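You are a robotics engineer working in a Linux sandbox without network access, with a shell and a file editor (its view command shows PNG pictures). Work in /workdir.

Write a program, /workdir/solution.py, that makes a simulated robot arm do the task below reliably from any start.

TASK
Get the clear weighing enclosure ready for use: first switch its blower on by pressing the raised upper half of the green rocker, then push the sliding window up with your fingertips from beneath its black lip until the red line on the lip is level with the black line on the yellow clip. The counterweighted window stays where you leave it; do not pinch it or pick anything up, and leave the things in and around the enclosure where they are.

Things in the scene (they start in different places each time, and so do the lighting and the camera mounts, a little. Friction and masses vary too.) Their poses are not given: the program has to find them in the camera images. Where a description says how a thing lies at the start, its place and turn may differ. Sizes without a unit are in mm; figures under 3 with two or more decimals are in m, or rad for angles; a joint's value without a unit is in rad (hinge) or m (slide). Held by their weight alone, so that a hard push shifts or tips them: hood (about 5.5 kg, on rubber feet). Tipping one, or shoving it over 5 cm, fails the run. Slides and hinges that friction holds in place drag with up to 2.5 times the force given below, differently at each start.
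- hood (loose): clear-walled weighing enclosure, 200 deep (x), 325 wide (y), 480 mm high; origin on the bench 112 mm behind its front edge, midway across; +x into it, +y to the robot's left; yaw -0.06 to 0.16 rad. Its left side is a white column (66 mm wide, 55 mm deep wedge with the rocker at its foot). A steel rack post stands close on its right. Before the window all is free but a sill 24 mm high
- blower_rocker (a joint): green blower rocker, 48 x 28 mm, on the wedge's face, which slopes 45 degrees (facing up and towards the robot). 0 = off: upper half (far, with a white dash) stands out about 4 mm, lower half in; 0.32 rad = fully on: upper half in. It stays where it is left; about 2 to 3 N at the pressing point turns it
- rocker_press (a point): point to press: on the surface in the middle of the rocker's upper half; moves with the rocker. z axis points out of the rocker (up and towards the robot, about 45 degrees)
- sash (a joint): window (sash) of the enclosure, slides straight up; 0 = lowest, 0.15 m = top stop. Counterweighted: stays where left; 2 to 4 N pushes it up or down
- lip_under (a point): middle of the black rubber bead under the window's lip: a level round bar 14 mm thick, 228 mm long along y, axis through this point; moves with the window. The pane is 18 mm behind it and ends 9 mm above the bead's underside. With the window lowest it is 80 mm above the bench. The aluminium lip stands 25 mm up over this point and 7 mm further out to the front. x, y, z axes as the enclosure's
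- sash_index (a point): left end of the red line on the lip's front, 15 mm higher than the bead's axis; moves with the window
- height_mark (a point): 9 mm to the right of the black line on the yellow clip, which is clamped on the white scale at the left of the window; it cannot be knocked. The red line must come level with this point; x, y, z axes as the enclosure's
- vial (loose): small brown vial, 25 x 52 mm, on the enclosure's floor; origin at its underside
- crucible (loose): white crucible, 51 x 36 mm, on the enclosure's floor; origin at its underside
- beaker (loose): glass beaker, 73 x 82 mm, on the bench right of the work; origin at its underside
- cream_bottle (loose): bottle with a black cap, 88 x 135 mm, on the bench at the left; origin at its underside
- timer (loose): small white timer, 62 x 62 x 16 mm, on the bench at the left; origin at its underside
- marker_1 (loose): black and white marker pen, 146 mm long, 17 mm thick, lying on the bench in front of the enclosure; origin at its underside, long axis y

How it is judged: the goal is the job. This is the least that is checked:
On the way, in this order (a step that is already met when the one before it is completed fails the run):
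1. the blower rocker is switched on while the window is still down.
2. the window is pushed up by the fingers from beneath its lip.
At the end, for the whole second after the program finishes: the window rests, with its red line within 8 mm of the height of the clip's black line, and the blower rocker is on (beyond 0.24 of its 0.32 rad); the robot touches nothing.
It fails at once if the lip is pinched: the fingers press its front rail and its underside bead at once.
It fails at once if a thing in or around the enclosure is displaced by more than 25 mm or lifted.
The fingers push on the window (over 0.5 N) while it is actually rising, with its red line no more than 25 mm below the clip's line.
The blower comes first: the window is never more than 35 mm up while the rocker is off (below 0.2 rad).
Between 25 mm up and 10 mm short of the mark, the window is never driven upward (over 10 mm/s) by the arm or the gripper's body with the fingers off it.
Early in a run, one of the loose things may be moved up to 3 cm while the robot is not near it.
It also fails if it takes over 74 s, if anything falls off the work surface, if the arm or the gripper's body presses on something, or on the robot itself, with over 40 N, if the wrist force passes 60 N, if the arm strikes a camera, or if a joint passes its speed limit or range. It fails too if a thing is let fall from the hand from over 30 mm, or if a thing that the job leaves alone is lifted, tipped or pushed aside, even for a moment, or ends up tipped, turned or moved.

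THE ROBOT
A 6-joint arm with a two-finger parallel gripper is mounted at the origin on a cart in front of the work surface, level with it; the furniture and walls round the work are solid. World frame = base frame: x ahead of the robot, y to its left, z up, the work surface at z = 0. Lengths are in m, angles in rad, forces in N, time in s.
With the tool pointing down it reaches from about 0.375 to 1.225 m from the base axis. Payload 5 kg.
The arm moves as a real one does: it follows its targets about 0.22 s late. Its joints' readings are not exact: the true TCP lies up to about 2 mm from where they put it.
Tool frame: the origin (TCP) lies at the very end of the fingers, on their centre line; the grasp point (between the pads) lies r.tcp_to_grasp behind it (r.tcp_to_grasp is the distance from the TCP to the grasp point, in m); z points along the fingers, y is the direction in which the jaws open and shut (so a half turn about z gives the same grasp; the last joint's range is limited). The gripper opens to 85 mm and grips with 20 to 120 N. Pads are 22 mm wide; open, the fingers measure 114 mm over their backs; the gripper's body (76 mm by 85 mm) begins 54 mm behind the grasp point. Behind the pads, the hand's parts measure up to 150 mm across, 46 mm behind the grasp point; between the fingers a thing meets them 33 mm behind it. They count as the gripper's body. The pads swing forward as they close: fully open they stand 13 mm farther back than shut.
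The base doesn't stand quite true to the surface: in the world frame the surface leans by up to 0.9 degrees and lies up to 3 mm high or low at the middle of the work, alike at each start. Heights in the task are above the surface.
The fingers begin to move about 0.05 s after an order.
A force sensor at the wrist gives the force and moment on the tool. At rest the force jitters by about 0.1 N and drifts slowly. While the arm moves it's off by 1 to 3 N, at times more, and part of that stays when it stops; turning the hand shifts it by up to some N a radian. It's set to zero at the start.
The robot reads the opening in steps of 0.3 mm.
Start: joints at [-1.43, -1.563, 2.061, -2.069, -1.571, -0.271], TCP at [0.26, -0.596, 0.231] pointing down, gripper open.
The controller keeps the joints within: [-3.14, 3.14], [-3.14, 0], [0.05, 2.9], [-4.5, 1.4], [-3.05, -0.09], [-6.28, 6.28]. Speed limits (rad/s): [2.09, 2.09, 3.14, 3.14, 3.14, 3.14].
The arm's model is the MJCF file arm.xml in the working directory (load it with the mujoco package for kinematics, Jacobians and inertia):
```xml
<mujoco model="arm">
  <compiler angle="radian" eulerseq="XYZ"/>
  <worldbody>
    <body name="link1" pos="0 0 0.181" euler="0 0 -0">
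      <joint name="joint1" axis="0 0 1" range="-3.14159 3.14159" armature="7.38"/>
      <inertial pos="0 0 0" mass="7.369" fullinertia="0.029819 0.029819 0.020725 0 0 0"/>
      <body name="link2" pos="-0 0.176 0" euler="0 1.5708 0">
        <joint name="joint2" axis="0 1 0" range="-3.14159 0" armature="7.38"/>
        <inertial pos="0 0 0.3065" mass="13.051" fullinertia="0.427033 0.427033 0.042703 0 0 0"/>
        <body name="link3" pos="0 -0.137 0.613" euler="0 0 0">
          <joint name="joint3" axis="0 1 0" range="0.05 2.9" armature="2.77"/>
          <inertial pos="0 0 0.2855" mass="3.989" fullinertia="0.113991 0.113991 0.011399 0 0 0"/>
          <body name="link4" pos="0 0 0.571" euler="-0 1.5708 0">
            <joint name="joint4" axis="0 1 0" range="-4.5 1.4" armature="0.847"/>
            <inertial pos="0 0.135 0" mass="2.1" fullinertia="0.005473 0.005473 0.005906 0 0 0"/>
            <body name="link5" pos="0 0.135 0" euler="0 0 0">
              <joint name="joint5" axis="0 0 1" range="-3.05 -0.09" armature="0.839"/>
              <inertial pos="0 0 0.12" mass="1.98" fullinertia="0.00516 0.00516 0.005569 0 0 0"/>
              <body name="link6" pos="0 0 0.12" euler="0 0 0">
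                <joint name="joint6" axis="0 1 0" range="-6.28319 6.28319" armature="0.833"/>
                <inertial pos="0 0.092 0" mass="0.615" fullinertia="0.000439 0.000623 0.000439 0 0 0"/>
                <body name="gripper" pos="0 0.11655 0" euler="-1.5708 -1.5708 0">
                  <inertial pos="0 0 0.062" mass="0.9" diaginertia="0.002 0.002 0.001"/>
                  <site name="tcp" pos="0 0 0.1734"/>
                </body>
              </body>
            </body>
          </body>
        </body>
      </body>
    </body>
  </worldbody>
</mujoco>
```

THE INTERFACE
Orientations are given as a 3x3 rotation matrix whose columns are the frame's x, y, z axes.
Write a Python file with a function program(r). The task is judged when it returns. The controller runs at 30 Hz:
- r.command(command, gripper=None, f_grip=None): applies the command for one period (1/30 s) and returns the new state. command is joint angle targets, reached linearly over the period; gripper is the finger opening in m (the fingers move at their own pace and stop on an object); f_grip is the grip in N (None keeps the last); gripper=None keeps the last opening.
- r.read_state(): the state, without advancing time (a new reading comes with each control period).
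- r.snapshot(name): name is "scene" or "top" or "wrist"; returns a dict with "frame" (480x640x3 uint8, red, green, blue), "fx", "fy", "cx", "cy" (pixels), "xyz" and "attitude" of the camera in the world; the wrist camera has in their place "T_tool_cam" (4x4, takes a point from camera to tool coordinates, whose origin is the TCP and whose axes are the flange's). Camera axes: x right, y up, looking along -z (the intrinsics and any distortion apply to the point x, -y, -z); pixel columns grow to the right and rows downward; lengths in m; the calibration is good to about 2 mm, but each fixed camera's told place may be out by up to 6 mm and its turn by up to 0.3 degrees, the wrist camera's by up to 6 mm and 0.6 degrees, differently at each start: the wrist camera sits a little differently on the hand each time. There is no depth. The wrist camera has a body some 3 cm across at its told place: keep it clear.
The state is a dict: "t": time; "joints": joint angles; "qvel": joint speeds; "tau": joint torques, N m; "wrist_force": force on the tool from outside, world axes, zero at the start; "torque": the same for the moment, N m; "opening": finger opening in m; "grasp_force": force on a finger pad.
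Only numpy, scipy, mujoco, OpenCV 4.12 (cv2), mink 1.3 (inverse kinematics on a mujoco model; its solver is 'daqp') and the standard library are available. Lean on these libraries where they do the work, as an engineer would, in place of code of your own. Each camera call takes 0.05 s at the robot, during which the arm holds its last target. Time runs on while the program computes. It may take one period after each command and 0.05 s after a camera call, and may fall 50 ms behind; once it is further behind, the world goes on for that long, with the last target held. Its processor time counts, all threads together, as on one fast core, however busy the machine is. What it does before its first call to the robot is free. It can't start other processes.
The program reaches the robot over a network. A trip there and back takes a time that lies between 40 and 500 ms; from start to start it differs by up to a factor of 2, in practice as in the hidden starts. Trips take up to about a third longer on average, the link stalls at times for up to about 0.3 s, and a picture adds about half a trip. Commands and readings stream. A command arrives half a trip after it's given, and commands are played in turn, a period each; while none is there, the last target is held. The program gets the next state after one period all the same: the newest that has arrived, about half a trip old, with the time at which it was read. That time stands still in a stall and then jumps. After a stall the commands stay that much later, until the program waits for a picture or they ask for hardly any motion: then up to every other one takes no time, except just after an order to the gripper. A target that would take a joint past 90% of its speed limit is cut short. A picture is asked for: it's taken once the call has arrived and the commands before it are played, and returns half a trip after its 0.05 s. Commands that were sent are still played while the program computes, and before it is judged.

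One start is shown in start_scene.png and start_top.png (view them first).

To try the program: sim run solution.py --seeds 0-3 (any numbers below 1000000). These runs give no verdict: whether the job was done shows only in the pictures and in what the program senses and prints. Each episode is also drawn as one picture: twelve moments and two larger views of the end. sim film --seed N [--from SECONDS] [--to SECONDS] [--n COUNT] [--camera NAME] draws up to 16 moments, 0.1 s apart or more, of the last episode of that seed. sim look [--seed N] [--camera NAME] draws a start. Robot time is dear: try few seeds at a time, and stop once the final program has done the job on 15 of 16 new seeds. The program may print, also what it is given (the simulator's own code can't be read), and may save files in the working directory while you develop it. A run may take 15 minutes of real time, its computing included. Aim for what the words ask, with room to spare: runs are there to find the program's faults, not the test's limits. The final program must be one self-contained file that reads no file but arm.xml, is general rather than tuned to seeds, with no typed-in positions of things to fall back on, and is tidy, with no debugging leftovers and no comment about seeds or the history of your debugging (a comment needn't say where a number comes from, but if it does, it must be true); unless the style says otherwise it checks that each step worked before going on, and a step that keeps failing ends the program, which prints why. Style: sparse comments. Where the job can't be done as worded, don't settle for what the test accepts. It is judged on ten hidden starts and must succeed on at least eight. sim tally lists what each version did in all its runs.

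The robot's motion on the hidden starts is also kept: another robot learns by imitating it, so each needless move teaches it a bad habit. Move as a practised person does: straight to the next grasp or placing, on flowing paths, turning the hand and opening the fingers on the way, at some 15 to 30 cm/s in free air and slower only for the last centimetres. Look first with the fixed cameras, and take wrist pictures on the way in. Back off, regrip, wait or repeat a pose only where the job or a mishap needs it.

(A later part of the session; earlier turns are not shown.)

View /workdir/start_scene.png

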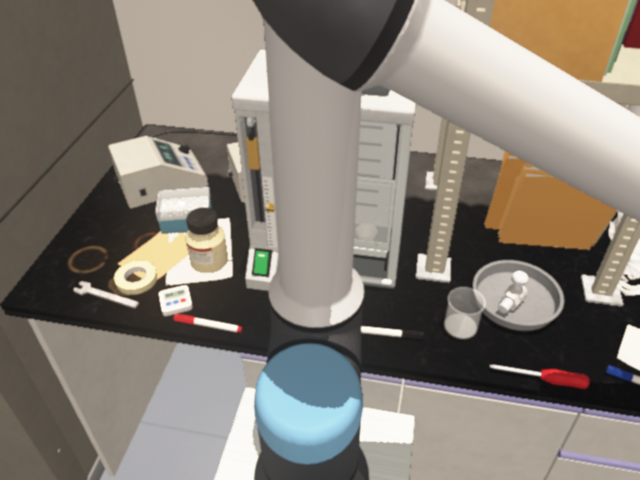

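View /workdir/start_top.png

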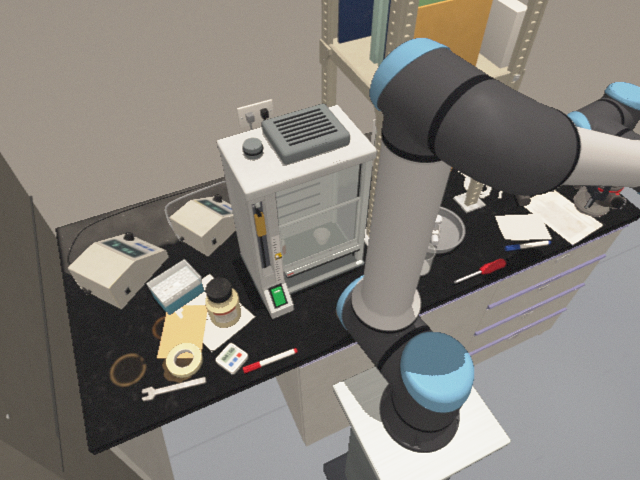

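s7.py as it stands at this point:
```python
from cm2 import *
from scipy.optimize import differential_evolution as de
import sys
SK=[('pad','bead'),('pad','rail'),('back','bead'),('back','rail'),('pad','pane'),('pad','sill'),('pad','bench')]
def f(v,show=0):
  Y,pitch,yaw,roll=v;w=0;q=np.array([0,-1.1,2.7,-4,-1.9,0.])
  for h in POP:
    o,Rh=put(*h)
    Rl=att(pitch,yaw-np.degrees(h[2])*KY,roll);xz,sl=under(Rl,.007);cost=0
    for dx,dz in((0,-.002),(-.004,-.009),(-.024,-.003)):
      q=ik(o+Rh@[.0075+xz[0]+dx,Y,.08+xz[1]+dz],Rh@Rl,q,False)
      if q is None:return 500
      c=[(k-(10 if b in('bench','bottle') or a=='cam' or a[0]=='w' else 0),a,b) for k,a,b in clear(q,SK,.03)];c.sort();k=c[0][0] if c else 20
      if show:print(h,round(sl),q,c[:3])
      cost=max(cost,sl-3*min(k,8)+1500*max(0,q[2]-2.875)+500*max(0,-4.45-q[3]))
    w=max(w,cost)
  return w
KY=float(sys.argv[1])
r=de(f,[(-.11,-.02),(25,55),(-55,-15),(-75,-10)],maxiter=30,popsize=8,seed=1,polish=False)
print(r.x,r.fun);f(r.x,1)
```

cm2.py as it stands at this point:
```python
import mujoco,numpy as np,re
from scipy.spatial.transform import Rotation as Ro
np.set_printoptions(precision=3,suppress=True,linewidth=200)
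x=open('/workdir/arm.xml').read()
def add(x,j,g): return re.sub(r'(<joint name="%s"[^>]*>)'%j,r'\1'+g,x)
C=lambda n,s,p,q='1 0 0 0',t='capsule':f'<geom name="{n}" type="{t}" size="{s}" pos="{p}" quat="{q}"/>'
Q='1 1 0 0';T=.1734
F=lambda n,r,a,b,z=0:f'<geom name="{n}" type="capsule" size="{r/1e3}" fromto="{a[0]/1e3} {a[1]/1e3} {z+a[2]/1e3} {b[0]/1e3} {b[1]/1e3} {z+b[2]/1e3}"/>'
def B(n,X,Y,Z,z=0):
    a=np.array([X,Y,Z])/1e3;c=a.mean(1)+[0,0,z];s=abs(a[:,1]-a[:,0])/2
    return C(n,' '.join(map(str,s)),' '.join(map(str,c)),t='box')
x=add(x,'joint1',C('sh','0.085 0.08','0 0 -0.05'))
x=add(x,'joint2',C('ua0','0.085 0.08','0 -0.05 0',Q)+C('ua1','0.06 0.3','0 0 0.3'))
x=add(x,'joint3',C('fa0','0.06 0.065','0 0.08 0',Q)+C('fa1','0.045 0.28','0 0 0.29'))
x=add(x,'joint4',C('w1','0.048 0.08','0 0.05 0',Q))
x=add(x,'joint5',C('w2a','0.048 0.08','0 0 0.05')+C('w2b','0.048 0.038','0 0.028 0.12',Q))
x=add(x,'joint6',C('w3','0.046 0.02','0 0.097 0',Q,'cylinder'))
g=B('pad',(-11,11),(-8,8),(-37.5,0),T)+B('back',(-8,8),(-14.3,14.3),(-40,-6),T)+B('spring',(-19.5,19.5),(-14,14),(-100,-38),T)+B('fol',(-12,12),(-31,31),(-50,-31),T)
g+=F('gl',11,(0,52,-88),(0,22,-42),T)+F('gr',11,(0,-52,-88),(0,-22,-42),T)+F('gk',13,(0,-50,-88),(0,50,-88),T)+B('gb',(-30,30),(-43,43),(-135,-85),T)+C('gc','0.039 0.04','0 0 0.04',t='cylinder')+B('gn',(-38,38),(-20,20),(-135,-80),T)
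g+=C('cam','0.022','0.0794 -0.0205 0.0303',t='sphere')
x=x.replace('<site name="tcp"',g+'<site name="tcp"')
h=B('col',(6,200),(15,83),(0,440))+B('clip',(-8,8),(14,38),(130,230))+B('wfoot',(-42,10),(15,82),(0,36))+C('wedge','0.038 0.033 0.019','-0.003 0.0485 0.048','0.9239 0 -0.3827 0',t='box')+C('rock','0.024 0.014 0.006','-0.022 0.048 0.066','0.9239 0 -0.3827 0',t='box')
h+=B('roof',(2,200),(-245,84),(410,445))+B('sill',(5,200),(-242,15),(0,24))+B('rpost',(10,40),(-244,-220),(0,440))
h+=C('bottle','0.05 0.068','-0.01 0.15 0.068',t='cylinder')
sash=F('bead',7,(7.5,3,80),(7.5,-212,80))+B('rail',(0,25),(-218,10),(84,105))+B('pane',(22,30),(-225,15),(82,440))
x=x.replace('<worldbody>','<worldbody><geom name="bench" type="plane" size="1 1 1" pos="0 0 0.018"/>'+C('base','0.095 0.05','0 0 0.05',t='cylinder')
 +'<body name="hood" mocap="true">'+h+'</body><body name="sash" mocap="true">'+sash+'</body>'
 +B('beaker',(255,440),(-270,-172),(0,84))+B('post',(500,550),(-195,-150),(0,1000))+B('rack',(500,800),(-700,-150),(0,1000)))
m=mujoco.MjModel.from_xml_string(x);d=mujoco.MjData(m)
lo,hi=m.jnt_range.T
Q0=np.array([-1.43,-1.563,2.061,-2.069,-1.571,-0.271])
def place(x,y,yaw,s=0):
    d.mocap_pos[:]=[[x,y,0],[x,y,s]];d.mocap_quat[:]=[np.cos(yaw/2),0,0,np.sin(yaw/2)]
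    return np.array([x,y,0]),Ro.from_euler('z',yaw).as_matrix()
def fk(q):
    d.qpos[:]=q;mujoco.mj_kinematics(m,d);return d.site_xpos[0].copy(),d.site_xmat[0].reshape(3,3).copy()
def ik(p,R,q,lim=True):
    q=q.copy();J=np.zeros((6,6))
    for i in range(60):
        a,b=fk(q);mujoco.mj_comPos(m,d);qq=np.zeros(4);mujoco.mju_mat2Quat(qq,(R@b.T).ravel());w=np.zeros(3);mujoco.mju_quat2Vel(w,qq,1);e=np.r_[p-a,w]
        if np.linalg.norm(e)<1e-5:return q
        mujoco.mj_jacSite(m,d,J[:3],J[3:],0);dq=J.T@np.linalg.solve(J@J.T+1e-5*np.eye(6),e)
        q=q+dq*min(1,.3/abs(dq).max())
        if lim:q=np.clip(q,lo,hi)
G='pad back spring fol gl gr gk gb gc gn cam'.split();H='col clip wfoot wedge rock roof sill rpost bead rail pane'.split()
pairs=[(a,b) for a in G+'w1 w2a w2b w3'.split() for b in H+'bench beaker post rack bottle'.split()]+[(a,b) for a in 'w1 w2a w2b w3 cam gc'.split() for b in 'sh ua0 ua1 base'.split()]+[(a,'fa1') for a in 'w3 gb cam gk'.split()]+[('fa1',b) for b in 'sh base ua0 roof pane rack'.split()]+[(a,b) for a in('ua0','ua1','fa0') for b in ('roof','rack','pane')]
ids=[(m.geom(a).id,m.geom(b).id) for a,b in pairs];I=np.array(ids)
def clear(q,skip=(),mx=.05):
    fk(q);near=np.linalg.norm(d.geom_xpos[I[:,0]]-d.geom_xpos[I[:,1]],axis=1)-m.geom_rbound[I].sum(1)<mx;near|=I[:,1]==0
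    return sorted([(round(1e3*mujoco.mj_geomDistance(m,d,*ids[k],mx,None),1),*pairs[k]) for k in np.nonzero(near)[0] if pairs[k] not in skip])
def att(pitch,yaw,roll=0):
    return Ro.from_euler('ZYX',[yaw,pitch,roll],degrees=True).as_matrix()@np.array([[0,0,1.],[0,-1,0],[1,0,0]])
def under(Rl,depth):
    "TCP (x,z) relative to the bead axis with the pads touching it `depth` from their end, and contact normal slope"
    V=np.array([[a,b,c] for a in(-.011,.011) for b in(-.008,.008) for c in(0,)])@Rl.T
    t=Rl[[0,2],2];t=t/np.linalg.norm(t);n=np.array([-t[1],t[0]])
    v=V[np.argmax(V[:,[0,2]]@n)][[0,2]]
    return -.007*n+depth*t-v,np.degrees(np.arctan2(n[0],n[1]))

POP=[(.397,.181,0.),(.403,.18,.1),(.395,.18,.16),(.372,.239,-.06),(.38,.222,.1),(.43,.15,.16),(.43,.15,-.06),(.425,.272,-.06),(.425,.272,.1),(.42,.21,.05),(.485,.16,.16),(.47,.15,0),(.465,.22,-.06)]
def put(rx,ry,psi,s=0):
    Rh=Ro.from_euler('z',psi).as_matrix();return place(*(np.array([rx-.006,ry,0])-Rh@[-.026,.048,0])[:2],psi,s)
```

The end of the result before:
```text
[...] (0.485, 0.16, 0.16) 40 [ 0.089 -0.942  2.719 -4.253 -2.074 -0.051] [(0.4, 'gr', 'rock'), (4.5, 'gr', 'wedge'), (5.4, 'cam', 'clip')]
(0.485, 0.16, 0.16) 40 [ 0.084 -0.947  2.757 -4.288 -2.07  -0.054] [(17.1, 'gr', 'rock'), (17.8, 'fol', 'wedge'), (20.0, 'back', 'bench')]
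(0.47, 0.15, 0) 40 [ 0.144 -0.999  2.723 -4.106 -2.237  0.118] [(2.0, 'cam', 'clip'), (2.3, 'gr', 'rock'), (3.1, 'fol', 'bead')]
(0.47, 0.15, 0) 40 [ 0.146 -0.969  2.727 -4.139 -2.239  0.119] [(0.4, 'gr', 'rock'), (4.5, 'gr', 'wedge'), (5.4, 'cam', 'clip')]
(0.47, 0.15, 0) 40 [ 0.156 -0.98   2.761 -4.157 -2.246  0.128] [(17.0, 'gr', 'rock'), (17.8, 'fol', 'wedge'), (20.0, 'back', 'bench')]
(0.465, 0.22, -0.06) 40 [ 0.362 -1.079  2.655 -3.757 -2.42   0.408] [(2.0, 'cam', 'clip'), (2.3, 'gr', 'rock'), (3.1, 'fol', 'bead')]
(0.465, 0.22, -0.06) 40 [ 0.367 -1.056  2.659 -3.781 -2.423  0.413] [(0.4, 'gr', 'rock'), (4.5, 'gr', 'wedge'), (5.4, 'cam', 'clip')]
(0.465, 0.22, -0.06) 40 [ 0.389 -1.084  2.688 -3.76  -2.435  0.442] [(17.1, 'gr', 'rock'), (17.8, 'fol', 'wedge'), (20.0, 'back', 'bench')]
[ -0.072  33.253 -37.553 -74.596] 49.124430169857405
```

```bash
cd /workdir; python - <<'E'
s=open('cm2.py').read()
s=s.replace("mujoco.mj_geomDistance(m,d,*ids[k],mx,None)","gd(*ids[k],mx)")
s+='''
def gd(a,b,mx):
    for i,j,k in((a,b,mx),(b,a,mx),(a,b,1.),(b,a,1.)):
        v=mujoco.mj_geomDistance(m,d,i,j,k,None)
        if abs(v)>1e-7:return min(v,mx)
    return mx
'''
open('cm2.py','w').write(s)
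E
python s7.py 0 > o0 & python s7.py 1 >o1 & python s7.py 0.5 >o2; wait; head -22 o0; head -22 o1; head -1 o2
```

```text
[ -0.034  33.85  -37.898 -14.869] 37.96367572683978
(0.397, 0.181, 0.0) 40 [ 0.285 -1.007  2.812 -4.093 -2.31   0.399] [(0.8000000000000007, 'cam', 'clip'), (1.9, 'fol', 'bead'), (2.3, 'fol', 'rail')]
(0.397, 0.181, 0.0) 40 [ 0.289 -0.969  2.815 -4.131 -2.313  0.403] [(0.9, 'gr', 'rock'), (3.1, 'fol', 'wedge'), (4.3, 'gr', 'wedge')]
(0.397, 0.181, 0.0) 40 [ 0.31  -0.982  2.847 -4.134 -2.327  0.425] [(16.2, 'fol', 'wedge'), (17.3, 'gr', 'rock'), (19.1, 'w2a', 'ua0')]
(0.403, 0.18, 0.1) 40 [ 0.222 -0.956  2.821 -4.249 -2.197  0.247] [(0.8000000000000007, 'cam', 'clip'), (1.9, 'fol', 'bead'), (2.3, 'fol', 'rail')]
(0.403, 0.18, 0.1) 40 [ 0.224 -0.916  2.825 -4.291 -2.199  0.249] [(0.9, 'gr', 'rock'), (3.1, 'fol', 'wedge'), (4.3, 'gr', 'wedge')]
(0.403, 0.18, 0.1) 40 [ 0.234 -0.913  2.859 -4.323 -2.206  0.258] [(16.2, 'fol', 'wedge'), (16.8, 'w2a', 'ua0'), (17.3, 'gr', 'rock')]
(0.395, 0.18, 0.16) 40 [ 0.192 -0.915  2.844 -4.354 -2.13   0.174] [(0.8000000000000007, 'cam', 'clip'), (1.9, 'fol', 'bead'), (2.3, 'fol', 'rail')]
(0.395, 0.18, 0.16) 40 [ 0.192 -0.87   2.847 -4.401 -2.131  0.174] [(0.9, 'gr', 'rock'), (3.1, 'fol', 'wedge'), (4.3, 'gr', 'wedge')]
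(0.395, 0.18, 0.16) 40 [ 0.195 -0.854  2.883 -4.452 -2.133  0.177] [(5.5, 'w1', 'base'), (6.0, 'w2a', 'ua0'), (7.300000000000001, 'w1', 'sh')]
(0.372, 0.239, -0.06) 40 [ 0.514 -1.148  2.765 -3.644 -2.472  0.752] [(0.8000000000000007, 'cam', 'clip'), (1.9, 'fol', 'bead'), (2.3, 'fol', 'rail')]
(0.372, 0.239, -0.06) 40 [ 0.52  -1.12   2.769 -3.669 -2.475  0.761] [(0.9, 'gr', 'rock'), (3.1, 'fol', 'wedge'), (4.3, 'gr', 'wedge')]
(0.372, 0.239, -0.06) 40 [ 0.555 -1.164  2.792 -3.607 -2.489  0.813] [(16.2, 'fol', 'wedge'), (17.3, 'gr', 'rock'), (20.0, 'back', 'bench')]
(0.38, 0.222, 0.1) 40 [ 0.39  -1.013  2.804 -4.075 -2.314  0.404] [(0.8000000000000007, 'cam', 'clip'), (1.9, 'fol', 'bead'), (2.3, 'fol', 'rail')]
(0.38, 0.222, 0.1) 40 [ 0.394 -0.977  2.808 -4.112 -2.316  0.408] [(0.9, 'gr', 'rock'), (3.1, 'fol', 'wedge'), (4.3, 'gr', 'wedge')]
(0.38, 0.222, 0.1) 40 [ 0.416 -0.991  2.839 -4.114 -2.33   0.431] [(16.2, 'fol', 'wedge'), (17.3, 'gr', 'rock'), (20.0, 'back', 'bench')]
(0.43, 0.15, 0.16) 40 [ 0.059 -0.919  2.822 -4.375 -2.028  0.077] [(0.8000000000000007, 'cam', 'clip'), (1.9, 'fol', 'bead'), (2.3, 'fol', 'rail')]
(0.43, 0.15, 0.16) 40 [ 0.057 -0.877  2.825 -4.421 -2.027  0.075] [(0.9, 'gr', 'rock'), (4.3, 'gr', 'wedge'), (4.6, 'cam', 'clip')]
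(0.43, 0.15, 0.16) 40 [ 0.048 -0.86   2.864 -4.479 -2.02   0.069] [(13.100000000000001, 'w1', 'base'), (16.2, 'fol', 'wedge'), (17.3, 'gr', 'rock')]
(0.43, 0.15, -0.06) 40 [ 0.185 -1.012  2.784 -4.086 -2.283  0.359] [(0.8000000000000007, 'cam', 'clip'), (1.9, 'fol', 'bead'), (2.3, 'fol', 'rail')]
(0.43, 0.15, -0.06) 40 [ 0.188 -0.978  2.787 -4.122 -2.286  0.362] [(0.9, 'gr', 'rock'), (4.3, 'gr', 'wedge'), (4.6, 'cam', 'clip')]
(0.43, 0.15, -0.06) 40 [ 0.206 -0.99   2.819 -4.13  -2.297  0.379] [(16.2, 'fol', 'wedge'), (17.3, 'gr', 'rock'), (20.0, 'back', 'bench')]
[ -0.072  33.267 -37.662 -74.836] 49.197452997379386
(0.397, 0.181, 0.0) 40 [ 0.148 -0.902  2.85  -4.331 -2.218 -0.787] [(9.2, 'spring', 'rail'), (9.399999999999999, 'cam', 'bottle'), (12.5, 'gl', 'rail')]
(0.397, 0.181, 0.0) 40 [ 0.151 -0.858  2.853 -4.377 -2.22  -0.785] [(9.4, 'fol', 'rail'), (10.899999999999999, 'cam', 'bottle'), (13.2, 'spring', 'rail')]
(0.397, 0.181, 0.0) 40 [ 0.164 -0.847  2.887 -4.415 -2.229 -0.774] [(3.0, 'w2a', 'ua0'), (3.5, 'w1', 'base'), (5.199999999999999, 'w1', 'sh')]
(0.403, 0.18, 0.1) 42 [ 0.146 -0.933  2.821 -4.273 -2.217 -0.789] [(1.5, 'cam', 'bottle'), (6.300000000000001, 'cam', 'col'), (7.3, 'spring', 'rail')]
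(0.403, 0.18, 0.1) 42 [ 0.147 -0.892  2.825 -4.317 -2.217 -0.788] [(2.5999999999999996, 'cam', 'bottle'), (9.3, 'fol', 'rail'), (10.3, 'cam', 'col')]
(0.403, 0.18, 0.1) 42 [ 0.151 -0.883  2.861 -4.359 -2.22  -0.785] [(10.8, 'cam', 'bottle'), (16.9, 'w1', 'base'), (16.9, 'w2a', 'ua0')]
(0.395, 0.18, 0.16) 44 [ 0.155 -0.935  2.822 -4.266 -2.223 -0.781] [(-1.8000000000000007, 'cam', 'bottle'), (-1.8000000000000007, 'cam', 'col'), (4.9, 'cam', 'clip')]
(0.395, 0.18, 0.16) 44 [ 0.155 -0.894  2.825 -4.311 -2.223 -0.781] [(-1.0999999999999996, 'cam', 'bottle'), (2.1999999999999993, 'cam', 'col'), (6.800000000000001, 'cam', 'clip')]
(0.395, 0.18, 0.16) 44 [ 0.155 -0.883  2.862 -4.359 -2.223 -0.781] [(5.6, 'cam', 'bottle'), (16.3, 'w2a', 'ua0'), (16.4, 'w1', 'base')]
(0.372, 0.239, -0.06) 38 [ 0.387 -1.     2.834 -4.058 -2.379 -0.55 ] [(5.5, 'fol', 'rail'), (10.3, 'spring', 'rail'), (12.6, 'gl', 'rail')]
(0.372, 0.239, -0.06) 38 [ 0.393 -0.962  2.836 -4.094 -2.383 -0.543] [(9.5, 'fol', 'rail'), (13.7, 'fol', 'bench'), (14.3, 'back', 'bench')]
(0.372, 0.239, -0.06) 38 [ 0.427 -0.985  2.864 -4.069 -2.402 -0.503] [(7.300000000000001, 'w2a', 'ua0'), (19.7, 'fol', 'bench'), (20.0, 'back', 'bench')]
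(0.38, 0.222, 0.1) 42 [ 0.313 -0.988  2.812 -4.106 -2.332 -0.631] [(1.5, 'cam', 'bottle'), (5.3, 'fol', 'rail'), (6.300000000000001, 'cam', 'col')]
(0.38, 0.222, 0.1) 42 [ 0.316 -0.95   2.815 -4.145 -2.334 -0.628] [(2.5999999999999996, 'cam', 'bottle'), (9.3, 'fol', 'rail'), (10.3, 'cam', 'col')]
(0.38, 0.222, 0.1) 42 [ 0.332 -0.957  2.848 -4.159 -2.344 -0.611] [(10.8, 'cam', 'bottle'), (18.7, 'w2a', 'ua0'), (19.6, 'fol', 'bench')]
(0.43, 0.15, 0.16) 44 [ 0.035 -0.937  2.792 -4.291 -2.134 -0.879] [(-1.8000000000000007, 'cam', 'bottle'), (-1.8000000000000007, 'cam', 'col'), (4.9, 'cam', 'clip')]
(0.43, 0.15, 0.16) 44 [ 0.033 -0.899  2.796 -4.334 -2.132 -0.881] [(-1.0999999999999996, 'cam', 'bottle'), (2.1999999999999993, 'cam', 'col'), (6.800000000000001, 'cam', 'clip')]
(0.43, 0.15, 0.16) 44 [ 0.023 -0.889  2.834 -4.386 -2.125 -0.888] [(5.6, 'cam', 'bottle'), (19.6, 'fol', 'bench'), (20.0, 'back', 'bench')]
(0.43, 0.15, -0.06) 38 [ 0.012 -0.888  2.839 -4.395 -2.116 -0.897] [(5.5, 'fol', 'rail'), (10.3, 'spring', 'rail'), (12.6, 'gl', 'rail')]
(0.43, 0.15, -0.06) 38 [ 0.013 -0.845  2.841 -4.441 -2.117 -0.896] [(9.5, 'fol', 'rail'), (13.7, 'fol', 'bench'), (14.3, 'back', 'bench')]
(0.43, 0.15, -0.06) 38 [ 0.02  -0.829  2.876 -4.49  -2.122 -0.891] [(4.800000000000001, 'w1', 'base'), (9.399999999999999, 'w1', 'sh'), (11.2, 'w2a', 'ua0')]
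[ -0.044  34.768 -34.885 -51.373] 34.97103744569826
```

```bash
cd /workdir; python - <<'E'
s=open('cm2.py').read()
a=s.index("g=B('pad'");b=s.index("g+=C('cam'")
s=s[:a]+'''def L(n,a,b,w,t):
    a=np.array(a)/1e3;b=np.array(b)/1e3;c=(a+b)/2;e=b-a;th=np.arctan2(-e[0],e[1])
    return C(n,f'{w/1e3} {t/1e3} {np.linalg.norm(e)/2+t/1.2e3}',f'0 {c[0]} {c[1]+T}',f'{np.cos(th/2)} {np.sin(th/2)} 0 0',t='box')
g=B('pad',(-11,11),(-8,8),(-37.5,0),T)+B('back',(-8,8),(-14.3,14.3),(-45,-6),T)+B('spring',(-14.5,14.5),(-14,14),(-100,-38),T)
g+=L('fol',(10,-36),(25,-51),9,7)+L('for',(-10,-36),(-25,-51),9,7)
g+=L('gl',(25.4,-51),(55,-88),13.5,7)+L('gr',(-25.4,-51),(-55,-88),13.5,7)+B('gk',(-13.5,13.5),(-60,60),(-110,-82),T)+B('gb',(-30,30),(-43,43),(-135,-85),T)+C('gc','0.039 0.04','0 0 0.04',t='cylinder')+B('gn',(-38,38),(-20,20),(-135,-80),T)
'''+s[b:]
s=s.replace("spring fol gl","spring fol for gl").replace("C('bottle','0.05 0.068','-0.01 0.15 0.068',t='cylinder')","C('bottle','0.054 0.052','-0.005 0.16 0.052',t='cylinder')+C('cap','0.042 0.068','-0.005 0.16 0.068',t='cylinder')").replace("rack bottle'","rack bottle cap'")
open('cm2.py','w').write(s)
E
cat > s8.py <<'E'
from cm2 import *
from scipy.optimize import differential_evolution as de
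from multiprocessing import Pool
SK=[('pad','bead'),('pad','rail'),('back','bead'),('back','rail'),('pad','pane'),('pad','sill'),('pad','bench')]
def f(v,h,show=0):
    Y,pitch,yaw,roll=v;q=np.array([0,-1.1,2.7,-4,-1.9,0.]);o,Rh=put(*h)
    Rl=att(pitch,yaw,roll);xz,sl=under(Rl,.007);cost=0;out=[]
    for dx,dz in((0,-.002),(0,-.009),(-.022,-.003)):
      q=ik(o+Rh@[.0075+xz[0]+dx,Y,.08+xz[1]+dz],Rh@Rl,q,False)
      if q is None:return 500
      c=[(round(k-(5 if b=='bench' or a=='cam' or a[0]=='w' else 0),1),a,b) for k,a,b in clear(q,SK,.03)];c.sort();k=c[0][0] if c else 20
      out.append(c[0])
      cost=max(cost,sl-3*min(k,9)+1500*max(0,q[2]-2.875)+500*max(0,-4.46-q[3])+.05*abs(roll))
    return (round(sl),q,out) if show else cost
def job(h):
    r=de(f,[(-.14,-.02),(25,55),(-55,-5),(-70,0)],args=(h,),maxiter=50,popsize=12,seed=1,polish=False);return h,r.x,*f(r.x,h,1)
if __name__=='__main__':
  for r in Pool(4).map(job,POP):print(*r)
E
python s8.py
```

```text
(0.397, 0.181, 0.0) [ -0.046  30.97  -34.235 -16.573] 36 [ 0.247 -0.817  2.863 -4.453 -2.267  0.236] [(10.3, 'gr', 'rock'), (10.8, 'gr', 'wedge'), (13.6, 'w1', 'base')]
(0.403, 0.18, 0.1) [ -0.069  29.538 -43.799 -68.645] 38 [ 0.193 -0.801  2.832 -4.459 -2.289 -0.68 ] [(9.3, 'gr', 'rock'), (9.3, 'w2a', 'bench'), (15.8, 'w2a', 'bench')]
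(0.395, 0.18, 0.16) [ -0.124  33.31  -49.988 -31.393] 46 [-0.022 -0.855  2.881 -4.462 -2.132 -0.122] [(5.8, 'gr', 'bead'), (5.2, 'gr', 'bead'), (11.3, 'w1', 'base')]
(0.372, 0.239, -0.06) [ -0.04   27.789 -27.217  -1.566] 31 [ 0.513 -0.817  2.824 -4.336 -2.444  0.653] [(11.0, 'gr', 'rock'), (9.1, 'w2a', 'bench'), (18.9, 'w2a', 'bench')]
(0.38, 0.222, 0.1) [ -0.047  30.253 -34.393 -12.258] 35 [ 0.355 -0.807  2.852 -4.46  -2.281  0.311] [(9.7, 'gr', 'rock'), (9.8, 'gk', 'rock'), (17.3, 'w1', 'base')]
(0.43, 0.15, 0.16) [ -0.044  35.61  -37.759 -61.48 ] 42 [-0.008 -0.883  2.872 -4.448 -1.964 -0.771] [(9.7, 'gr', 'rock'), (10.8, 'for', 'wedge'), (17.8, 'w1', 'base')]
(0.43, 0.15, -0.06) [ -0.045  30.3   -33.745 -16.686] 35 [ 0.143 -0.824  2.834 -4.458 -2.233  0.182] [(10.0, 'gr', 'rock'), (10.5, 'gr', 'wedge'), (20.1, 'w2a', 'bench')]
(0.425, 0.272, -0.06) [ -0.048  26.643 -30.467  -3.515] 30 [ 0.53  -0.913  2.709 -4.081 -2.507  0.688] [(10.2, 'gr', 'rock'), (9.1, 'w2a', 'bench'), (18.9, 'w2a', 'bench')]
(0.425, 0.272, 0.1) [ -0.025  31.17  -18.688  -0.187] 33 [ 0.354 -0.855  2.794 -4.454 -2.059  0.324] [(12.7, 'for', 'rail'), (9.0, 'gr', 'rock'), (15.5, 'w2a', 'bench')]
(0.42, 0.21, 0.05) [ -0.043  30.351 -30.653  -1.462] 34 [ 0.269 -0.827  2.818 -4.456 -2.202  0.417] [(10.6, 'for', 'bead'), (9.8, 'w2a', 'bench'), (16.5, 'w2a', 'bench')]
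(0.485, 0.16, 0.16) [ -0.042  32.005 -33.888  -0.74 ] 37 [ 0.002 -0.878  2.78  -4.44  -1.935  0.228] [(9.0, 'gr', 'rail'), (9.0, 'gr', 'rail'), (17.1, 'w2a', 'bench')]
(0.47, 0.15, 0) [ -0.051  30.999 -32.428  -0.406] 35 [ 0.039 -0.848  2.797 -4.46  -2.08   0.335] [(10.0, 'gr', 'rail'), (9.0, 'w2a', 'bench'), (15.1, 'w2a', 'bench')]
(0.465, 0.22, -0.06) [ -0.02   31.393 -14.447  -0.1  ] 32 [ 0.216 -0.861  2.789 -4.454 -2.016  0.293] [(13.3, 'for', 'rail'), (9.0, 'w2a', 'bench'), (15.5, 'w2a', 'bench')]
```

```bash
cd /workdir; cat > s9.py <<'E'
from s8 import *
import itertools
for pitch,yaw in itertools.product((33,36,39),(-24,-30,-36,-41,-46)):
    best=None
    for Y,roll in itertools.product((-.035,-.04,-.045,-.05,-.06,-.07,-.09,-.11),(-10,-20,-30,-40,-50,-60)):
        Rl=att(pitch,yaw,roll);xz,sl=under(Rl,.007);k=[]
        q=np.array([0,-1.1,2.7,-4,-1.9,0.])
        for dz,s in((-.002,0),(-.009,0),(.02,.02),(.05,.05)):
            o,Rh=put(.46,.24,0,s);q=ik(o+Rh@[.0075+xz[0],Y,.08+xz[1]+dz],Rh@Rl,q,False)
            k+=[(round(k-(5 if a=='cam' else 0),1),a,b) for k,a,b in clear(q,SK,.03) if a[0]!='w']
        sc=min(min(k)[0],8.5)+Y*40-abs(roll)*.01
        if best is None or sc>best[0]:best=sc,Y,roll,round(sl),min(k)
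    _,Y,roll,sl,k=best;Rl=att(pitch,yaw,roll);xz,sl=under(Rl,.007);row=[]
    for h in POP:
        o,Rh=put(*h);Q=[ik(o+Rh@[.0075+xz[0]+dx,Y,.08+xz[1]+dz],Rh@Rl,np.array([0,-1.1,2.7,-4,-1.9,0.]),False) for dx,dz in((0,-.009),(-.022,-.003))]
        row.append('x' if any(q is None for q in Q) else ('3' if max(q[2] for q in Q)>2.88 else '')+('4' if min(q[3] for q in Q)<-4.47 else '') or 'ok')
    print(pitch,yaw,*best[1:],' '.join('%2s'%r for r in row))
E
python s9.py
```

```text
33 -24 -0.035 -10 35 (11.1, 'gr', 'clip') 34 34 34 ok 34 34 34 ok ok  4  4  4 ok
33 -30 -0.04 -10 37 (8.6, 'gr', 'clip') 34 34 34 ok 34 34 ok ok ok ok ok ok ok
33 -36 -0.06 -10 39 (9.0, 'gr', 'rail') ok 34 34 ok ok 34 ok ok ok ok ok ok ok
33 -41 -0.11 -20 41 (7.7, 'gr', 'rail') 34 34 34 ok 34 34 ok ok ok ok ok ok ok
33 -46 -0.11 -20 43 (4.7, 'gr', 'rail') ok ok 34 ok ok  4 ok ok ok ok ok ok ok
36 -24 -0.035 -10 38 (10.8, 'gr', 'clip') 34 34 34 ok 34 34 34 ok ok ok ok ok ok
36 -30 -0.045 -10 40 (10.5, 'for', 'rail')  3 34 34 ok  3 34  3 ok ok ok ok ok ok
36 -36 -0.05 -50 42 (10.5, 'gk', 'rock') ok  3 34 ok ok 34 ok ok ok ok ok ok ok
36 -41 -0.06 -60 44 (6.3, 'cam', 'col') ok ok  3 ok ok ok ok ok ok ok ok ok ok
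36 -46 -0.11 -20 46 (4.5, 'gr', 'rail')  3  3  3 ok  3 ok ok ok ok ok ok ok ok
39 -24 -0.035 -10 42 (10.4, 'gr', 'clip')  3 34 34  3  3 34  3 ok ok ok ok ok ok
39 -30 -0.035 -50 43 (9.1, 'gr', 'rock')  3  3 34 ok  3  3 ok ok ok ok ok ok ok
39 -36 -0.045 -60 45 (10.5, 'fol', 'rail')  3  3  3 ok ok  3 ok ok ok ok ok ok ok
39 -41 -0.11 -20 47 (7.1, 'gr', 'rail')  3  3  3  3  3  3  3 ok ok ok ok ok ok
39 -46 -0.11 -30 49 (4.4, 'cam', 'clip')  3  3  3 ok  3 ok ok ok ok ok ok ok ok
```

```bash
cd /workdir; cat > s10.py <<'E'
from s8 import *
ss=lambda s:(lambda s:s*s*(3-2*s))(np.clip(s,0,1))
g=np.array([0,-2.,2.7,-3,-1.6,0.])
for h in POP:
    o,Rh=put(*h);o0=np.array([h[0]-.006+.026,h[1]-.048,0])
    v1=ik(o0+[-.095,.0,.205],att(56,-12),g,False)
    out=[]
    for fr in(1,.8,.65):
        P=[Q0+(v1-Q0)*np.r_[ss(s),[ss(s/fr)]*5] for s in np.linspace(0,1,50)];X=np.array([fk(q)[0] for q in P])
        out.append((min((clear(q,(),.08)+[(80,)])[0] for q in P),round(np.linalg.norm(np.diff(X,axis=0),axis=1).sum(),2),X[:,2].min().round(2),X[:,2].max().round(2)))
    print(h,v1,*out)
    for nm,p,a in(('pre',[-.045,.045,.10],(56,-22,0)),('prs',[-.024,.044,.074],(56,-22,0)),('v2',[-.05,0,.11],(46,-34,-5))):
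        q=ik(o+Rh@p,Rh@att(*a),g,False);print('    ',nm,q,[c for c in clear(q) if c[1] not in('pad','back')][:3])
    row=[]
    for Y,pitch,yaw,roll in[(-.045,33,-30,-10),(-.06,33,-36,-12),(-.06,36,-41,-60)]:
        Rl=att(pitch,yaw,roll);xz,sl=under(Rl,.007)
        Q=[ik(o+Rh@[.0075+xz[0]+dx,Y,.08+xz[1]+dz],Rh@att(pitch+e*3,yaw-e*7,roll),np.array([0,-1.1,2.7,-4,-1.9,0.]),False) for dx,dz,e in((0,-.009,0),(-.024,-.003,1))]
        row.append([(q[2].round(2),q[3].round(2)) for q in Q])
    print('    ',np.array(row).reshape(3,4).tolist(),xz,clear(Q[1])[:2])
for a in[(56,-22,0),(56,-22,10),(56,-22,-10),(60,-22,0)]:
  for ang in(36,54):
    n=np.array([-np.cos(np.radians(ang)),0,np.sin(np.radians(ang))]);V=np.array([[x,y,0] for x in(11,-11) for y in(-8,8)])@att(*a).T;print(a,ang,V@n-(V@n).min())
E
python s10.py | sed 's/np.float64//g'
```

```text
(0.397, 0.181, 0.0) [-0.046 -2.494  2.8   -2.464 -1.662  0.136] ((-36.2, 'gk', 'rpost'), (0.82), (0.21), (0.27)) ((-20.9, 'cam', 'roof'), (0.78), (0.21), (0.27)) ((20.9, 'cam', 'roof'), (0.76), (0.21), (0.27))
     pre [ 0.259 -1.738  2.813 -3.14  -1.913  0.556] [(34.5, 'cam', 'col'), (35.3, 'w2a', 'ua0'), (40.3, 'cam', 'clip')]
     prs [ 0.237 -1.582  2.807 -3.298 -1.902  0.536] [(13.5, 'cam', 'col'), (15.8, 'cam', 'clip'), (17.2, 'gk', 'cap')]
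     v2 [ 0.306 -1.627  2.847 -3.332 -2.146  0.648] [(15.9, 'w2a', 'ua0'), (31.3, 'w2a', 'ua1'), (35.4, 'w1', 'sh')]
     [[2.86, -4.49, 2.87, -4.16], [2.84, -4.36, 2.85, -4.02], [2.83, -4.09, 2.83, -3.74]] [-0.009 -0.02 ] [(14.2, 'cam', 'clip'), (15.9, 'cam', 'col')]
(0.403, 0.18, 0.1) [-0.05  -2.469  2.797 -2.486 -1.66   0.132] ((-32.8, 'cam', 'rpost'), (0.82), (0.21), (0.26)) ((6.0, 'cam', 'roof'), (0.78), (0.21), (0.26)) ((45.8, 'w1', 'sh'), (0.76), (0.21), (0.26))
     pre [ 0.192 -1.746  2.835 -3.2   -1.83   0.404] [(22.6, 'w2a', 'ua0'), (34.5, 'cam', 'col'), (36.4, 'w2a', 'ua1')]
     prs [ 0.182 -1.577  2.826 -3.361 -1.825  0.395] [(13.5, 'cam', 'col'), (15.8, 'cam', 'clip'), (17.2, 'gk', 'cap')]
     v2 [ 0.228 -1.603  2.874 -3.469 -2.048  0.477] [(1.3, 'w2a', 'ua0'), (18.4, 'w2a', 'ua1'), (21.0, 'w1', 'sh')]
     [[2.87, -4.6, 2.88, -4.33], [2.85, -4.49, 2.86, -4.2], [2.83, -4.23, 2.84, -3.92]] [-0.009 -0.02 ] [(14.2, 'cam', 'clip'), (15.9, 'cam', 'col')]
(0.395, 0.18, 0.16) [-0.053 -2.508  2.801 -2.452 -1.658  0.13 ] ((-32.0, 'cam', 'roof'), (0.82), (0.21), (0.27)) ((21.1, 'cam', 'roof'), (0.78), (0.21), (0.27)) ((43.1, 'w1', 'sh'), (0.76), (0.21), (0.27))
     pre [ 0.158 -1.78   2.861 -3.211 -1.781  0.321] [(7.7, 'w2a', 'ua0'), (21.9, 'w2a', 'ua1'), (23.1, 'w1', 'sh')]
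     prs [ 0.154 -1.594  2.852 -3.388 -1.779  0.318] [(13.5, 'cam', 'col'), (13.5, 'w2a', 'ua0'), (15.8, 'cam', 'clip')]
     v2 [ 0.188 -1.611  2.903 -3.529 -1.987  0.389] [(-15.3, 'w2a', 'ua0'), (2.5, 'w2a', 'ua1'), (3.8, 'w1', 'sh')]
     [[2.89, -4.71, 2.9, -4.45], [2.87, -4.59, 2.88, -4.32], [2.85, -4.33, 2.86, -4.04]] [-0.009 -0.02 ] [(14.2, 'cam', 'clip'), (15.9, 'cam', 'col')]
(0.372, 0.239, -0.06) [ 0.299 -2.332  2.767 -2.538 -1.846  0.433] ((-52.2, 'cam', 'rack'), (0.91), (0.2), (0.25)) ((-51.8, 'gb', 'rpost'), (0.86), (0.2), (0.25)) ((-21.9, 'gr', 'rpost'), (0.83), (0.2), (0.25))
     pre [ 0.497 -1.697  2.739 -2.991 -2.04   0.85 ] [(34.5, 'cam', 'col'), (40.3, 'cam', 'clip'), (43.3, 'gr', 'cap')]
     prs [ 0.462 -1.57   2.74  -3.135 -2.026  0.813] [(13.5, 'cam', 'col'), (15.8, 'cam', 'clip'), (17.2, 'gk', 'cap')]
     v2 [ 0.553 -1.647  2.762 -3.018 -2.277  0.996] [(43.8, 'gr', 'clip'), (46.3, 'for', 'clip'), (47.5, 'spring', 'clip')]
     [[2.82, -4.1, 2.82, -3.67], [2.81, -3.94, 2.8, -3.5], [2.79, -3.66, 2.77, -3.25]] [-0.009 -0.02 ] [(14.2, 'cam', 'clip'), (15.9, 'cam', 'col')]
(0.38, 0.222, 0.1) [ 0.203 -2.378  2.778 -2.525 -1.797  0.348] ((-46.5, 'gb', 'rpost'), (0.89), (0.2), (0.25)) ((-16.3, 'cam', 'rpost'), (0.84), (0.2), (0.25)) ((31.6, 'gr', 'rpost'), (0.81), (0.2), (0.25))
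     pre [ 0.365 -1.728  2.805 -3.141 -1.915  0.561] [(34.5, 'cam', 'col'), (39.5, 'w2a', 'ua0'), (40.3, 'cam', 'clip')]
     prs [ 0.343 -1.575  2.799 -3.295 -1.905  0.541] [(13.5, 'cam', 'col'), (15.8, 'cam', 'clip'), (17.2, 'gk', 'cap')]
     v2 [ 0.411 -1.619  2.839 -3.329 -2.149  0.654] [(20.3, 'w2a', 'ua0'), (35.5, 'w2a', 'ua1'), (40.0, 'w1', 'sh')]
     [[2.85, -4.46, 2.86, -4.14], [2.84, -4.34, 2.85, -4.0], [2.82, -4.07, 2.82, -3.72]] [-0.009 -0.02 ] [(14.2, 'cam', 'clip'), (15.9, 'cam', 'col')]
(0.43, 0.15, 0.16) [-0.212 -2.455  2.797 -2.506 -1.569 -0.002] ((-7.4, 'cam', 'rack'), (0.77), (0.21), (0.26)) ((38.6, 'cam', 'rack'), (0.74), (0.21), (0.26)) ((46.3, 'w1', 'sh'), (0.73), (0.21), (0.26))
     pre [ 0.024 -1.743  2.848 -3.255 -1.709  0.207] [(15.1, 'w2a', 'ua0'), (29.7, 'w2a', 'ua1'), (31.6, 'w1', 'sh')]
     prs [ 0.031 -1.565  2.834 -3.418 -1.712  0.213] [(13.5, 'cam', 'col'), (15.8, 'cam', 'clip'), (17.2, 'gk', 'cap')]
     v2 [ 0.041 -1.568  2.892 -3.604 -1.894  0.267] [(-7.8, 'w2a', 'ua0'), (10.6, 'w2a', 'ua1'), (11.8, 'w1', 'sh')]
     [[2.87, -4.66, 2.88, -4.45], [2.84, -4.56, 2.86, -4.34], [2.82, -4.33, 2.83, -4.08]] [-0.009 -0.02 ] [(14.2, 'cam', 'clip'), (15.9, 'cam', 'col')]
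(0.43, 0.15, -0.06) [-0.212 -2.455  2.797 -2.506 -1.569 -0.002] ((-28.7, 'cam', 'roof'), (0.77), (0.21), (0.26)) ((-13.9, 'cam', 'roof'), (0.74), (0.21), (0.26)) ((25.0, 'cam', 'roof'), (0.73), (0.21), (0.26))
     pre [ 0.159 -1.698  2.791 -3.17  -1.894  0.519] [(34.5, 'cam', 'col'), (40.3, 'cam', 'clip'), (43.3, 'gr', 'cap')]
     prs [ 0.141 -1.551  2.782 -3.314 -1.885  0.503] [(13.5, 'cam', 'col'), (15.8, 'cam', 'clip'), (17.2, 'gk', 'cap')]
     v2 [ 0.201 -1.588  2.826 -3.373 -2.122  0.603] [(28.4, 'w2a', 'ua0'), (43.8, 'gr', 'clip'), (43.9, 'w2a', 'ua1')]
     [[2.83, -4.44, 2.84, -4.14], [2.81, -4.33, 2.82, -4.01], [2.8, -4.07, 2.8, -3.75]] [-0.009 -0.02 ] [(14.2, 'cam', 'clip'), (15.9, 'cam', 'col')]
(0.425, 0.272, -0.06) [ 0.359 -2.085  2.698 -2.701 -1.877  0.487] ((-87.0, 'cam', 'rack'), (0.96), (0.21), (0.23)) ((-43.8, 'gb', 'rpost'), (0.91), (0.21), (0.23)) ((-17.1, 'gr', 'rpost'), (0.88), (0.21), (0.23))
     pre [ 0.507 -1.58   2.637 -3.002 -2.043  0.86 ] [(34.5, 'cam', 'col'), (40.3, 'cam', 'clip'), (43.3, 'gr', 'cap')]
     prs [ 0.477 -1.478  2.633 -3.113 -2.032  0.829] [(13.5, 'cam', 'col'), (15.8, 'cam', 'clip'), (17.2, 'gk', 'cap')]
     v2 [ 0.553 -1.54   2.661 -3.023 -2.277  0.996] [(43.8, 'gr', 'clip'), (46.3, 'for', 'clip'), (47.5, 'spring', 'clip')]
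     [[2.71, -3.91, 2.7, -3.54], [2.7, -3.77, 2.69, -3.38], [2.67, -3.52, 2.66, -3.16]] [-0.009 -0.02 ] [(14.2, 'cam', 'clip'), (15.9, 'cam', 'col')]
(0.425, 0.272, 0.1) [ 0.359 -2.085  2.698 -2.701 -1.877  0.487] ((-87.0, 'cam', 'rack'), (0.96), (0.21), (0.23)) ((-37.5, 'cam', 'rack'), (0.91), (0.21), (0.23)) ((16.4, 'cam', 'rack'), (0.88), (0.21), (0.23))
     pre [ 0.453 -1.592  2.685 -3.127 -1.956  0.645] [(34.5, 'cam', 'col'), (40.3, 'cam', 'clip'), (43.3, 'gr', 'cap')]
     prs [ 0.431 -1.478  2.675 -3.238 -1.946  0.624] [(13.5, 'cam', 'col'), (15.8, 'cam', 'clip'), (17.2, 'gk', 'cap')]
     v2 [ 0.493 -1.521  2.716 -3.255 -2.189  0.741] [(43.8, 'gr', 'clip'), (46.3, 'for', 'clip'), (47.5, 'spring', 'clip')]
     [[2.73, -4.15, 2.74, -3.86], [2.72, -4.04, 2.72, -3.73], [2.7, -3.81, 2.7, -3.49]] [-0.009 -0.02 ] [(14.3, 'cam', 'clip'), (15.9, 'cam', 'col')]
(0.42, 0.21, 0.05) [ 0.11  -2.282  2.764 -2.622 -1.747  0.268] ((-49.0, 'cam', 'rack'), (0.86), (0.2), (0.25)) ((-10.6, 'cam', 'rpost'), (0.82), (0.2), (0.25)) ((38.7, 'gr', 'rpost'), (0.79), (0.2), (0.25))
     pre [ 0.307 -1.664  2.761 -3.163 -1.912  0.554] [(34.5, 'cam', 'col'), (40.3, 'cam', 'clip'), (43.3, 'gr', 'cap')]
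     prs [ 0.288 -1.529  2.751 -3.295 -1.902  0.536] [(13.5, 'cam', 'col'), (15.8, 'cam', 'clip'), (17.2, 'gk', 'cap')]
     v2 [ 0.348 -1.567  2.794 -3.343 -2.142  0.641] [(43.8, 'gr', 'clip'), (46.3, 'for', 'clip'), (46.3, 'w2a', 'ua0')]
     [[2.8, -4.35, 2.81, -4.05], [2.79, -4.24, 2.79, -3.93], [2.77, -3.99, 2.77, -3.67]] [-0.009 -0.02 ] [(14.2, 'cam', 'clip'), (15.9, 'cam', 'col')]
(0.485, 0.16, 0.16) [-0.117 -2.175  2.743 -2.73  -1.623  0.077] ((-50.4, 'cam', 'rack'), (0.8), (0.2), (0.24)) ((-2.8, 'cam', 'rack'), (0.77), (0.2), (0.24)) ((40.9, 'cam', 'rack'), (0.75), (0.2), (0.24))
     pre [ 0.052 -1.617  2.754 -3.284 -1.724  0.231] [(34.5, 'cam', 'col'), (40.3, 'cam', 'clip'), (43.3, 'gr', 'cap')]
     prs [ 0.056 -1.481  2.735 -3.399 -1.726  0.234] [(13.5, 'cam', 'col'), (15.8, 'cam', 'clip'), (17.2, 'gk', 'cap')]
     v2 [ 0.068 -1.488  2.792 -3.578 -1.911  0.288] [(43.8, 'gr', 'clip'), (46.3, 'for', 'clip'), (47.5, 'spring', 'clip')]
     [[2.76, -4.42, 2.78, -4.23], [2.74, -4.35, 2.75, -4.14], [2.72, -4.15, 2.73, -3.93]] [-0.009 -0.02 ] [(14.2, 'cam', 'clip'), (15.9, 'cam', 'col')]
(0.47, 0.15, 0) [-0.171 -2.259  2.764 -2.668 -1.592  0.032] ((-34.5, 'cam', 'rack'), (0.78), (0.2), (0.24)) ((12.1, 'cam', 'rack'), (0.75), (0.2), (0.24)) ((54.3, 'cam', 'rack'), (0.73), (0.2), (0.24))
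     pre [ 0.11  -1.63   2.75  -3.226 -1.839  0.42 ] [(34.5, 'cam', 'col'), (40.3, 'cam', 'clip'), (43.3, 'gr', 'cap')]
     prs [ 0.101 -1.498  2.735 -3.346 -1.834  0.411] [(13.5, 'cam', 'col'), (15.8, 'cam', 'clip'), (17.2, 'gk', 'cap')]
     v2 [ 0.141 -1.52   2.785 -3.458 -2.055  0.489] [(43.8, 'gr', 'clip'), (46.3, 'for', 'clip'), (47.5, 'spring', 'clip')]
     [[2.78, -4.37, 2.79, -4.13], [2.76, -4.28, 2.77, -4.02], [2.74, -4.06, 2.74, -3.79]] [-0.009 -0.02 ] [(14.3, 'cam', 'clip'), (15.9, 'cam', 'col')]
(0.465, 0.22, -0.06) [ 0.13  -2.107  2.717 -2.747 -1.758  0.285] ((-75.0, 'cam', 'rack'), (0.88), (0.21), (0.23)) ((-25.0, 'cam', 'rack'), (0.84), (0.21), (0.23)) ((17.7, 'cam', 'rpost'), (0.81), (0.21), (0.23))
     pre [ 0.339 -1.573  2.66  -3.104 -1.976  0.689] [(34.5, 'cam', 'col'), (40.3, 'cam', 'clip'), (43.3, 'gr', 'cap')]
     prs [ 0.315 -1.465  2.65  -3.21  -1.966  0.667] [(13.5, 'cam', 'col'), (15.8, 'cam', 'clip'), (17.2, 'gk', 'cap')]
     v2 [ 0.38  -1.511  2.689 -3.208 -2.21   0.791] [(43.8, 'gr', 'clip'), (46.3, 'for', 'clip'), (47.5, 'spring', 'clip')]
     [[2.71, -4.09, 2.71, -3.78], [2.69, -3.97, 2.7, -3.64], [2.67, -3.74, 2.67, -3.41]] [-0.009 -0.02 ] [(14.3, 'cam', 'clip'), (15.9, 'cam', 'col')]
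(56, -22, 0) 36 [ 0.     4.849  6.45  11.299]
(56, -22, 0) 54 [0.013 3.536 0.    3.523]
(56, -22, 10) 36 [ 0.     5.59   5.194 10.784]
(56, -22, 10) 54 [0.854 4.322 0.    3.468]
(56, -22, -10) 36 [ 0.     3.961  7.51  11.471]
(56, -22, -10) 54 [0.    3.471 0.829 4.3  ]
(60, -22, 0) 36 [ 0.     4.849  7.826 12.675]
(60, -22, 0) 54 [0.    3.523 1.484 5.007]
```

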